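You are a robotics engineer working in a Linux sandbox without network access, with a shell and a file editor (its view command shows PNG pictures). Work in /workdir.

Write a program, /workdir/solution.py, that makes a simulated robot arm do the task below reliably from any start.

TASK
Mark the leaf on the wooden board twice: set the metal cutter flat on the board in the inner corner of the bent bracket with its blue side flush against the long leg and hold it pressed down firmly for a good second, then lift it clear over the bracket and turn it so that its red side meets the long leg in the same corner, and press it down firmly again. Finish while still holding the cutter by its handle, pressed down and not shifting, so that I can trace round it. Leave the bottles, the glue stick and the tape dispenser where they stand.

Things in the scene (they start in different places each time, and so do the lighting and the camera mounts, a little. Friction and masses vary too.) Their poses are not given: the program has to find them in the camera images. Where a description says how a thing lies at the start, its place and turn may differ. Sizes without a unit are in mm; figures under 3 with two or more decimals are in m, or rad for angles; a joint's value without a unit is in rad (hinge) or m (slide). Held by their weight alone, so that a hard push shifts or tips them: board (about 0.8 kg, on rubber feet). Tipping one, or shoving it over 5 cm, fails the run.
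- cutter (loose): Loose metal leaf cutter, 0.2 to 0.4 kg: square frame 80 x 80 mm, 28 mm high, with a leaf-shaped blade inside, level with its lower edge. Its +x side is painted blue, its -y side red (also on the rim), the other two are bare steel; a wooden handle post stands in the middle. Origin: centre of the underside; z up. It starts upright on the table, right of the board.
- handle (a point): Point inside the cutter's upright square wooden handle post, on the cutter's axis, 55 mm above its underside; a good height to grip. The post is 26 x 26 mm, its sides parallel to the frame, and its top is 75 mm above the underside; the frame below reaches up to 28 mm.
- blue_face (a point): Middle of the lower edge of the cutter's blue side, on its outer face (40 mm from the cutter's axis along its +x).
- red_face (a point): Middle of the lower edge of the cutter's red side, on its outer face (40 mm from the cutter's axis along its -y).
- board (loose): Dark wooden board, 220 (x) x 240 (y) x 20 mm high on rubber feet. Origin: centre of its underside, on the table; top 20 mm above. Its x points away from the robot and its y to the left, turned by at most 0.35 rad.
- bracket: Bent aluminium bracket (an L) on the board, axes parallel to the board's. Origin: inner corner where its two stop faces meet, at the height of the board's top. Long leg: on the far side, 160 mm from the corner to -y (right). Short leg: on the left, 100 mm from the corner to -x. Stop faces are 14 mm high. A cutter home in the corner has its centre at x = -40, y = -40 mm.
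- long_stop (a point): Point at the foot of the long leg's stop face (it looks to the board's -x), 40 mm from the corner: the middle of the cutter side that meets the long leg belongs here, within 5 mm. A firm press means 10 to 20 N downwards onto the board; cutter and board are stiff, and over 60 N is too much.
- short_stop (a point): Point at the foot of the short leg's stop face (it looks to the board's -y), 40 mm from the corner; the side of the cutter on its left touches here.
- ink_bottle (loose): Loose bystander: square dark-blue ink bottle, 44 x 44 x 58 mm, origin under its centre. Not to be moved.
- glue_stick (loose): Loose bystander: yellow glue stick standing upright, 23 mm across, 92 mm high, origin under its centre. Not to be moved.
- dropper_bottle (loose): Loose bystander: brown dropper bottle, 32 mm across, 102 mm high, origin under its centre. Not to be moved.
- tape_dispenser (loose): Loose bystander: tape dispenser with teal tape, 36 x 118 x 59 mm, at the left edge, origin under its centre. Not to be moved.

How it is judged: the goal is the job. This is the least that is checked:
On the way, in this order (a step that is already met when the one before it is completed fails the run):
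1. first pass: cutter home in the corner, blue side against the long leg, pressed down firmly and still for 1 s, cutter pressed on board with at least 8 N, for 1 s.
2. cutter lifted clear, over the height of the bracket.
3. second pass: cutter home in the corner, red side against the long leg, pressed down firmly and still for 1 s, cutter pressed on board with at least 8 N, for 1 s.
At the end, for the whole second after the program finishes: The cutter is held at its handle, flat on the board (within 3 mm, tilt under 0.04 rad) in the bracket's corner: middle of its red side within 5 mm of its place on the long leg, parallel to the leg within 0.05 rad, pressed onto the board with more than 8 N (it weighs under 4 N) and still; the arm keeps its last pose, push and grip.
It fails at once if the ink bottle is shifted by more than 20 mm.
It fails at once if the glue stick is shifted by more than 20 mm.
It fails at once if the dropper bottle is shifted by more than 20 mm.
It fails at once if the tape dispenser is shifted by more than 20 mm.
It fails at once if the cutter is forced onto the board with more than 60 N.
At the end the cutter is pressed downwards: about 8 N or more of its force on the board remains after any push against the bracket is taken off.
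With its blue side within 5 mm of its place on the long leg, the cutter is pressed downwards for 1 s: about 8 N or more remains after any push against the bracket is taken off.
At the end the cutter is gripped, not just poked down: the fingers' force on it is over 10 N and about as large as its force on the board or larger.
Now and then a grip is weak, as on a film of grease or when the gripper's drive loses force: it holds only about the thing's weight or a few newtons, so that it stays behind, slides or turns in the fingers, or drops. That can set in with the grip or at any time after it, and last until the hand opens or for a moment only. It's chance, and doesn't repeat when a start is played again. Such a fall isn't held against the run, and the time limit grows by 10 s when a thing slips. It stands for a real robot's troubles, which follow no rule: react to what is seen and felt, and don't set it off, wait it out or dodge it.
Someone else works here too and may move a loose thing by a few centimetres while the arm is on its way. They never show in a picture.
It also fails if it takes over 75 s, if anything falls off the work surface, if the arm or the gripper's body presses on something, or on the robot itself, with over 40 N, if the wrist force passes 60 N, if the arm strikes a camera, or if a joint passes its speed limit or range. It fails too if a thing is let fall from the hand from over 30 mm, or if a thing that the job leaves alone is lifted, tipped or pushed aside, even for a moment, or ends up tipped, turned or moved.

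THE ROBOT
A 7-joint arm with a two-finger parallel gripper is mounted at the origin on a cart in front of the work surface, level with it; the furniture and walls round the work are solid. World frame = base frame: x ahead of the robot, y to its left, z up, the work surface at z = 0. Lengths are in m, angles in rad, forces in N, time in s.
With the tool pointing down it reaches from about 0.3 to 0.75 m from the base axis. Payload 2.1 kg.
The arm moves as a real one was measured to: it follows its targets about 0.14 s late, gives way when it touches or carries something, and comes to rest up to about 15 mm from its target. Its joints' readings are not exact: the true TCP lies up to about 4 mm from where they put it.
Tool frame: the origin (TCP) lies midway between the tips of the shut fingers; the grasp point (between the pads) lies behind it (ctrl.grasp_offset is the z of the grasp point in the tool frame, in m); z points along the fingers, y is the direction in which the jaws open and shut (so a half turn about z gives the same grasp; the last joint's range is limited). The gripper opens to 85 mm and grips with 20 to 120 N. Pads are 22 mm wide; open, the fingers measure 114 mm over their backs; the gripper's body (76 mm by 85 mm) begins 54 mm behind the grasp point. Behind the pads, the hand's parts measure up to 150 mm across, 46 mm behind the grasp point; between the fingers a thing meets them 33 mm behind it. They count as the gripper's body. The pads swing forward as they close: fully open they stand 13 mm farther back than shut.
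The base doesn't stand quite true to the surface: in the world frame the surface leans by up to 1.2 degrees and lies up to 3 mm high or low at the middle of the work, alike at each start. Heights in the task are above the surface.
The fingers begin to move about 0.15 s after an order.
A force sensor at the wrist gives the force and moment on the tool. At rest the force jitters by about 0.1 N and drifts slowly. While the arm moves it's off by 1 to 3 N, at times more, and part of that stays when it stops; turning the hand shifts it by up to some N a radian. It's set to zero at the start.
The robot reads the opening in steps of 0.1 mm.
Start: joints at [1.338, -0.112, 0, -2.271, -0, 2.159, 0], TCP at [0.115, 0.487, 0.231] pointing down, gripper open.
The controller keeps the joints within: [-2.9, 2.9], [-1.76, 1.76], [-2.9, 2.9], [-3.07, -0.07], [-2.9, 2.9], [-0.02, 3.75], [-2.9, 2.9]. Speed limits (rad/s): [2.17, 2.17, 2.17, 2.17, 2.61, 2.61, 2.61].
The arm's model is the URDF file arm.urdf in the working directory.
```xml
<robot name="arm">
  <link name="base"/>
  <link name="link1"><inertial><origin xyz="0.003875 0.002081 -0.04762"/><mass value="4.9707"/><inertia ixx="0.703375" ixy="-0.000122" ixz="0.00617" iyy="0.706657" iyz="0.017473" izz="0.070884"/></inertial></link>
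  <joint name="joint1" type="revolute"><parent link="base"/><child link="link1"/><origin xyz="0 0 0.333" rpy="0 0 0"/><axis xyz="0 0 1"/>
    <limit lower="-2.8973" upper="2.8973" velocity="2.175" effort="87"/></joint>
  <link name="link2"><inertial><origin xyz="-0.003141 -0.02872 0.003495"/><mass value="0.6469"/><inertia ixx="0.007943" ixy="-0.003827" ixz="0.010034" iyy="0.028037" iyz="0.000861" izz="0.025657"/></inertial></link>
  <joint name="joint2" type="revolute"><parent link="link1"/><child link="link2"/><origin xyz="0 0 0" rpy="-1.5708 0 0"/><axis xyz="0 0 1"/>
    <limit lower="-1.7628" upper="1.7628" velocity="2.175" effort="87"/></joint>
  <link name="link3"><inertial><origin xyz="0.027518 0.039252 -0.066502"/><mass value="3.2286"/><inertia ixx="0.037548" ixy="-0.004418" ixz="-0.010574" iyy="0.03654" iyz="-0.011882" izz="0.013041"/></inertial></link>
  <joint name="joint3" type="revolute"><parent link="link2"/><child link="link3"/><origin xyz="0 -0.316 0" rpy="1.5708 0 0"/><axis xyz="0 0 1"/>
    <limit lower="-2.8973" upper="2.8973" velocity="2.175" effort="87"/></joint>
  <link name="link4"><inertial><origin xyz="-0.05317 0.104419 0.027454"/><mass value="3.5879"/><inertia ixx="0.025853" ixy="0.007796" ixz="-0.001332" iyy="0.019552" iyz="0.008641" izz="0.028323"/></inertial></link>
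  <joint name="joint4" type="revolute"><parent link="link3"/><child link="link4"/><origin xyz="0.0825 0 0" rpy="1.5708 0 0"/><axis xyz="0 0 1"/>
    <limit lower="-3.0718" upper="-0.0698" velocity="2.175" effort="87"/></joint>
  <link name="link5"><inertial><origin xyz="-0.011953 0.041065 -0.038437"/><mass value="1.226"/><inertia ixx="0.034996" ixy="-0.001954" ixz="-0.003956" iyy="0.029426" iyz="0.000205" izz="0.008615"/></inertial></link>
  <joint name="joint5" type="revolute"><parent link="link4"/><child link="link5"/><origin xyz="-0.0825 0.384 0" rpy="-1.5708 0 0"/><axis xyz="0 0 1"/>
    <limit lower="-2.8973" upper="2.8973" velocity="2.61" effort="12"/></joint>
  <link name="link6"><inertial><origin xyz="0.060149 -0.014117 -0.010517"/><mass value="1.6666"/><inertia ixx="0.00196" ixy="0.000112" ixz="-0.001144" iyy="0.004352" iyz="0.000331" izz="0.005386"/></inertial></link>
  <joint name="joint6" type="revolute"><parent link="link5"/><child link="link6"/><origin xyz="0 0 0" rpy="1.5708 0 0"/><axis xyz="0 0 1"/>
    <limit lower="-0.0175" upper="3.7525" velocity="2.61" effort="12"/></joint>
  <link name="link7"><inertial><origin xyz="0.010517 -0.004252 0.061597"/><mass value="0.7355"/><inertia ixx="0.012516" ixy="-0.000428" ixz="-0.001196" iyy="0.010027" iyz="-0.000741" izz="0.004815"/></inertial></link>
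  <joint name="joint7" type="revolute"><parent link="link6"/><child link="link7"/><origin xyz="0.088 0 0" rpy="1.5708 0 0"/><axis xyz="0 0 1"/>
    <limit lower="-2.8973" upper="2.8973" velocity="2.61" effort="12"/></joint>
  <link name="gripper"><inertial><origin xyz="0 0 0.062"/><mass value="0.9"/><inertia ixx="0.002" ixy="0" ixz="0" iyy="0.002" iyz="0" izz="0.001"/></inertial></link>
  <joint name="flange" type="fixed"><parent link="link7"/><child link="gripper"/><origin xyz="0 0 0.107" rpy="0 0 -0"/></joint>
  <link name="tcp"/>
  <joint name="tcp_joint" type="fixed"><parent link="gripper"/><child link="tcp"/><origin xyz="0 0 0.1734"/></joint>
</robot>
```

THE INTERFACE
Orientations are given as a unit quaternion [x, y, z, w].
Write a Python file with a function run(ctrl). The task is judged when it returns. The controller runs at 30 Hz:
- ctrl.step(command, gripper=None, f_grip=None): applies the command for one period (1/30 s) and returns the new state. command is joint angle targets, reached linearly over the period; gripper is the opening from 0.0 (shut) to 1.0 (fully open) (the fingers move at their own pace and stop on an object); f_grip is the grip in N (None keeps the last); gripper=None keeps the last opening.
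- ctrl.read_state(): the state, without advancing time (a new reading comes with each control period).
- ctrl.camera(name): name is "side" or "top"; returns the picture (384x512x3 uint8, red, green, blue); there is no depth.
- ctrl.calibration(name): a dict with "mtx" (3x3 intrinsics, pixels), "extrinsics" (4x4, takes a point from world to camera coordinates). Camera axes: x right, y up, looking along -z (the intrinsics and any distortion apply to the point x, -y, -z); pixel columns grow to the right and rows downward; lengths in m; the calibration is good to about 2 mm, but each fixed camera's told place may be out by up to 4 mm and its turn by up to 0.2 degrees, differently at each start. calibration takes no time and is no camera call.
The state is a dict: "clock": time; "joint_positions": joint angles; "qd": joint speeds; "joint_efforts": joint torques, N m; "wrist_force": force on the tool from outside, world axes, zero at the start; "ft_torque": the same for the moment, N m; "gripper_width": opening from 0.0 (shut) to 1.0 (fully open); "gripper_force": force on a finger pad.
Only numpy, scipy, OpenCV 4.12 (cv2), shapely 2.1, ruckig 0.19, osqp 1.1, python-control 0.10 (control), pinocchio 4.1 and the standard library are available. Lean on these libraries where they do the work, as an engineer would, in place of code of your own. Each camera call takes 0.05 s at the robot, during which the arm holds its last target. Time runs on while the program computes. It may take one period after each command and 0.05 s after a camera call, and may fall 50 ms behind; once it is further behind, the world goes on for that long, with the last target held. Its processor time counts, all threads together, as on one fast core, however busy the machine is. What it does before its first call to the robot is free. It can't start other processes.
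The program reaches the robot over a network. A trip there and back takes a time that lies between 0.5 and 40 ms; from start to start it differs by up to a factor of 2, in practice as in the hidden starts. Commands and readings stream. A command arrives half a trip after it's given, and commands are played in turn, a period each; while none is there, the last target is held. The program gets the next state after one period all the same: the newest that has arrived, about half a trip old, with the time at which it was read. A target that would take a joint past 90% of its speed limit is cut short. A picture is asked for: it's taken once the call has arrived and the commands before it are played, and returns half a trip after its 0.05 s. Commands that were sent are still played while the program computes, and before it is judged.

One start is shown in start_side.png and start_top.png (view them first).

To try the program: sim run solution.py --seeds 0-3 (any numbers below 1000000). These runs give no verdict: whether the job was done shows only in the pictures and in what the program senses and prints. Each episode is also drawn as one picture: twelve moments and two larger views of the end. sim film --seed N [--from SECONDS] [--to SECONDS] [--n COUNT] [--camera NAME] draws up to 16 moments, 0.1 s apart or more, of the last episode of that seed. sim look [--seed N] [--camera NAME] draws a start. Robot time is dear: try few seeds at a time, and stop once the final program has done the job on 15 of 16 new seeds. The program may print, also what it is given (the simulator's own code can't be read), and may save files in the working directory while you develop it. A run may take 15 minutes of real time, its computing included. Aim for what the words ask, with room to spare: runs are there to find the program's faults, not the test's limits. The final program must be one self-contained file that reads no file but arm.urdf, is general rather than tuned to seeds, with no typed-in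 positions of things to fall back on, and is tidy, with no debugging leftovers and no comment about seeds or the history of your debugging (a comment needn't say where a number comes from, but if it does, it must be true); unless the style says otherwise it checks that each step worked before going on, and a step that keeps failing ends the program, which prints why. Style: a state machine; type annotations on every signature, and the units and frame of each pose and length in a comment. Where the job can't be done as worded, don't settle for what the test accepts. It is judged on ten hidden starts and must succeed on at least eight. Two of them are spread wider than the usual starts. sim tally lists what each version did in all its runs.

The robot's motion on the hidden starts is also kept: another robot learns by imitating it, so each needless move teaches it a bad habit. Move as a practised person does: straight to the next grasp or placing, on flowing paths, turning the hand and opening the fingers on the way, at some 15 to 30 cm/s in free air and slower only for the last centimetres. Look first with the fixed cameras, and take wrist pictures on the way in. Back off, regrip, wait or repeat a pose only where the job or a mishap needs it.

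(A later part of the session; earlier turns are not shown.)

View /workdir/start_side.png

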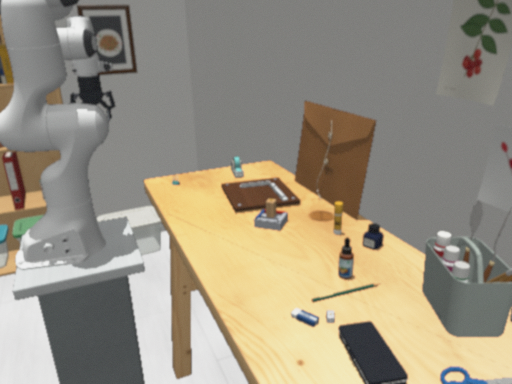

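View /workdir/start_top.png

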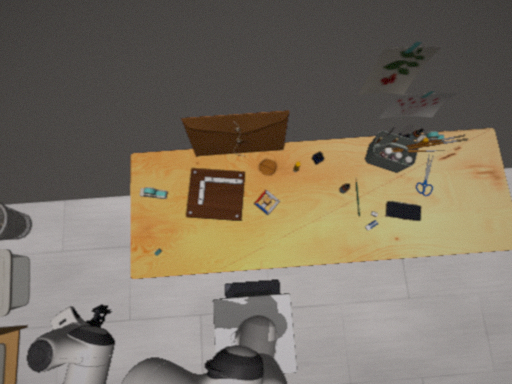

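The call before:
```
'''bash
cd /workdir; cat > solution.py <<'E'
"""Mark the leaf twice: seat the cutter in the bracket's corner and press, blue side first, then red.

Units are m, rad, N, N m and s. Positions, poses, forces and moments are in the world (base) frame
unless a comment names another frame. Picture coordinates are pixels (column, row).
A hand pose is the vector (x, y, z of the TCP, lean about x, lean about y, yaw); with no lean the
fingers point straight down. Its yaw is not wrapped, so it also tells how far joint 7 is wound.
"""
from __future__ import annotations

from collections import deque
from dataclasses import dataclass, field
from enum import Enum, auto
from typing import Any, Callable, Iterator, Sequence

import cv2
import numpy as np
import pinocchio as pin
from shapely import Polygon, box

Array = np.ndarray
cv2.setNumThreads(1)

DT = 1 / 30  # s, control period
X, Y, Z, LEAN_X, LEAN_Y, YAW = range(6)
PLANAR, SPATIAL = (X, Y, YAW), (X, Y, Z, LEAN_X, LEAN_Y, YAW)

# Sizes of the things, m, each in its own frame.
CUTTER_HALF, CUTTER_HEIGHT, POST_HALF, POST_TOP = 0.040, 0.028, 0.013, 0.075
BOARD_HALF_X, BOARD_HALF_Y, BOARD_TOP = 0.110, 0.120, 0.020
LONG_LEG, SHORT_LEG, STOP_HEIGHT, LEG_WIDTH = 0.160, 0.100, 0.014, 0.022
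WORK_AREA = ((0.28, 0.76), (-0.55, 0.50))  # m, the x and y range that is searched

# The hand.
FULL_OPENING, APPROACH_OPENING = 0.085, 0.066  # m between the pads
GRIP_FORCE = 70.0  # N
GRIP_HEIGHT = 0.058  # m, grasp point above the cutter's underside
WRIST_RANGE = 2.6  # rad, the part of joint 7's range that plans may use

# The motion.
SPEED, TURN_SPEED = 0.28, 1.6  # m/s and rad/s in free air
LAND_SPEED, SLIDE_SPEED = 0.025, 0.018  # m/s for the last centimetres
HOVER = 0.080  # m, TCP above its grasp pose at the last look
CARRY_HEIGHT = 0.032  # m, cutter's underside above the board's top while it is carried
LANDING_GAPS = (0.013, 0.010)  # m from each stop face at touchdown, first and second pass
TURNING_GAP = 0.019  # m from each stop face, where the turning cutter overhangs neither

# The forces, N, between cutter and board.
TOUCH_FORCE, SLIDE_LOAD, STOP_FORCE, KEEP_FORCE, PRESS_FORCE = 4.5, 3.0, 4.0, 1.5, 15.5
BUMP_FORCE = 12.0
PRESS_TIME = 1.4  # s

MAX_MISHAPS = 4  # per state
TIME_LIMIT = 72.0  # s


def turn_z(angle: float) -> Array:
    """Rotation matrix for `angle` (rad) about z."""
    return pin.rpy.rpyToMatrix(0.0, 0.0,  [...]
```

```text
  0.0 s  DBG scores 0.79 0.89
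  0.0 s  DBG [ 0.6664  0.1665  0.02    0.      0.     -0.2899] [ 0.4317 -0.1299  0.      0.      0.      6.6423] [-1.1  2.5  0.   0.   0.  -6.5] [ 2.4 10.   0.   0.   0.   0. ]
    [2.619 0.156 0.145] [-1.9  0.5 29.1] 0.93 [ -0.6  -2.  -22.7] 0.85 [-50.  -54.1  -0. ] -0.65 0.51 [-0.  0.] [0.02 0.01] [0.235]
  0.0 s  DBG scores 0.72 0.87
  0.0 s  DBG [0.5918 0.2406 0.02   0.     0.     0.059 ] [ 0.491  -0.2928  0.      0.      0.      9.3097] [ -0.9  -4.7   0.    0.    0.  -14.7] [ 1.9 -2.2  0.   0.   0.  -5.7]
    [2.51  0.146 0.139] [ -1.4  -3.4 -29.5] 0.81 [ -1.8  -2.4 -15.6] 0.87 [-50.4 -51.   -0. ] -1.99 1.86 [-0.  0.] [0.03 0.01] [0.14]
  0.0 s  DBG scores 0.77 0.89
  0.0 s  DBG [0.5945 0.31   0.02   0.     0.     0.3117] [ 0.3745 -0.2269  0.      0.      0.      1.5192] [  0.2 -11.2   0.    0.    0.  -16.7] [ 4.2 -1.6  0.   0.   0.  -6.9]
    [2.382 0.179 0.18 ] [  0.4   1.8 -27.6] 0.83 [  0.1  -2.1 -18.7] 0.88 [-49.7 -50.9  -0. ] -0.49 1.69 [-0.  0.] [0.07 0.02] [0.264]
  0.0 s  DBG scores 0.76 0.87
  0.0 s  DBG [ 0.5216  0.1749  0.02    0.      0.     -0.3409] [ 0.563  -0.1558  0.      0.      0.      6.1459] [ -4.4  -5.3   0.    0.    0.  -35.6] [-2.5 -0.5  0.   0.   0.  -3.1]
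    [2.561 0.157 0.175] [-0.6 -0.   3.9] 0.91 [  0.2  -1.8 -18.7] 0.88 [-49.2 -50.6  -0. ] -0.13 0.65 [-0. -0.] [0. 0.] [0.131]
  0.0 s  DBG scores 0.77 0.82
  0.0 s  DBG [ 0.6588  0.2469  0.02    0.      0.     -0.2992] [ 0.4633 -0.3308  0.      0.      0.     11.9197] [-0.7 -7.6  0.   0.   0.  19.7] [1.5 2.1 0.  0.  0.  0.7]
    [2.613 0.11  0.093] [-0.8  0.2 49.7] 0.87 [  1.3  -2.2 -27.9] 0.87 [-49.4 -50.9  -0. ] 0.03 0.65 [-0.  0.] [0.05 0.02] [0.132]
  0.0 s  DBG scores 0.78 0.89
  0.0 s  DBG [ 0.573   0.235   0.02    0.      0.     -0.0875] [ 0.5352 -0.2138  0.      0.      0.     11.1262] [  1.6   3.5   0.    0.    0.  -15.3] [ 6.2  7.1  0.   0.   0.  -8.1]
    [2.543 0.158 0.161] [-1.   0.1 12.6] 0.9 [-1.  -0.4 -6.7] 0.9 [-50.3 -49.4  -0. ] 1.06 0.45 [-0.03 -0.  ] [0. 0.] [0.112]
  0.0 s  DBG scores 0.77 0.85
  0.0 s  DBG [ 0.4835  0.1088  0.02    0.      0.     -0.1907] [ 0.4692 -0.2042  0.      0.      0.     11.6306] [-3.4 -1.6  0.   0.   0.  20.5] [-1.6 -0.3  0.   0.   0.  -1.2]
    [2.537 0.159 0.17 ] [ 0.   0.4 -5.5] 0.85 [ -0.6  -0.7 -15. ] 0.85 [-49.4 -50.5  -0. ] 0.53 0.37 [-0. -0.] [0.02 0.01] [0.227]
  0.0 s  DBG scores 0.77 0.78
  0.0 s  DBG [ 0.5971  0.1044  0.02    0.      0.     -0.154 ] [ 0.485  -0.3821  0.      0.      0.      5.266 ] [-0.2 -2.2  0.   0.   0.  15.5] [ 2.1  7.9  0.   0.   0.  -1.1]
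    [2.646 0.204 0.193] [-0.3  0.2 -5. ] 0.88 [-1.  -0.6 -6.2] 0.89 [-50.6 -50.6  -0. ] 0.35 0.28 [-0.  0.] [0.05 0.02] [0.131]
  0.0 s  DBG scores 0.76 0.79
  0.0 s  DBG [0.4963 0.1158 0.02   0.     0.     0.2003] [ 0.5615 -0.2779  0.      0.      0.      0.4351] [-1.2 -7.4  0.   0.   0.  -2.5] [ 1.9 -6.8  0.   0.   0.  -5.4]
    [1.746 0.102 0.125] [-1.8 -0.8 12.5] 0.82 [ -0.6   0.7 -18. ] 0.92 [-50.8 -49.6  -0. ] -0.89 -0.05 [-0.06 -0.02] [0.01 0.01] [0.081]
  0.0 s  DBG scores 0.78 0.87
  0.0 s  DBG [0.5713 0.1825 0.02   0.     0.     0.1908] [ 0.5408 -0.2037  0.      0.      0.      2.6975] [ -7.1  -5.2   0.    0.    0.  -34.4] [-6.3  2.1  0.   0.   0.  -4. ]
    [2.256 0.153 0.163] [-0.3 -0.7 17.8] 0.82 [  1.2  -0.1 -14. ] 0.89 [-49.5 -50.3  -0. ] -1.49 1.63 [-0.04 -0.  ] [0. 0.] [0.097]
  0.0 s  DBG scores 0.74 0.91
  0.0 s  DBG [ 0.5695  0.0403  0.02    0.      0.     -0.2481] [ 0.4305 -0.2014  0.      0.      0.      1.4098] [ -0.7   0.6   0.    0.    0.  -12.8] [-0.6  4.9  0.   0.   0.  -0.3]
    [2.419 0.158 0.186] [  0.4   0.2 -11.2] 0.81 [  0.1  -1.  -15.1] 0.85 [-49.6 -49.1  -0. ] -0.28 1.84 [-0.  0.] [0.04 0.02] [0.226]
  0.0 s  DBG scores 0.75 0.88
  0.0 s  DBG [ 0.5167  0.0384  0.02    0.      0.     -0.3329] [ 0.5316 -0.2889  0.      0.      0.      5.2728] [ 4.9  2.5  0.   0.   0.  24.1] [ 5.1  8.9  0.   0.   0.  -0.1]
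    [2.525 0.178 0.205] [ 0.4 -0.5 -4.7] 0.9 [  1.    1.3 -19.6] 0.88 [-52.9 -51.2  -0. ] 0.51 0.36 [-0. -0.] [0.02 0.01] [0.105]
```

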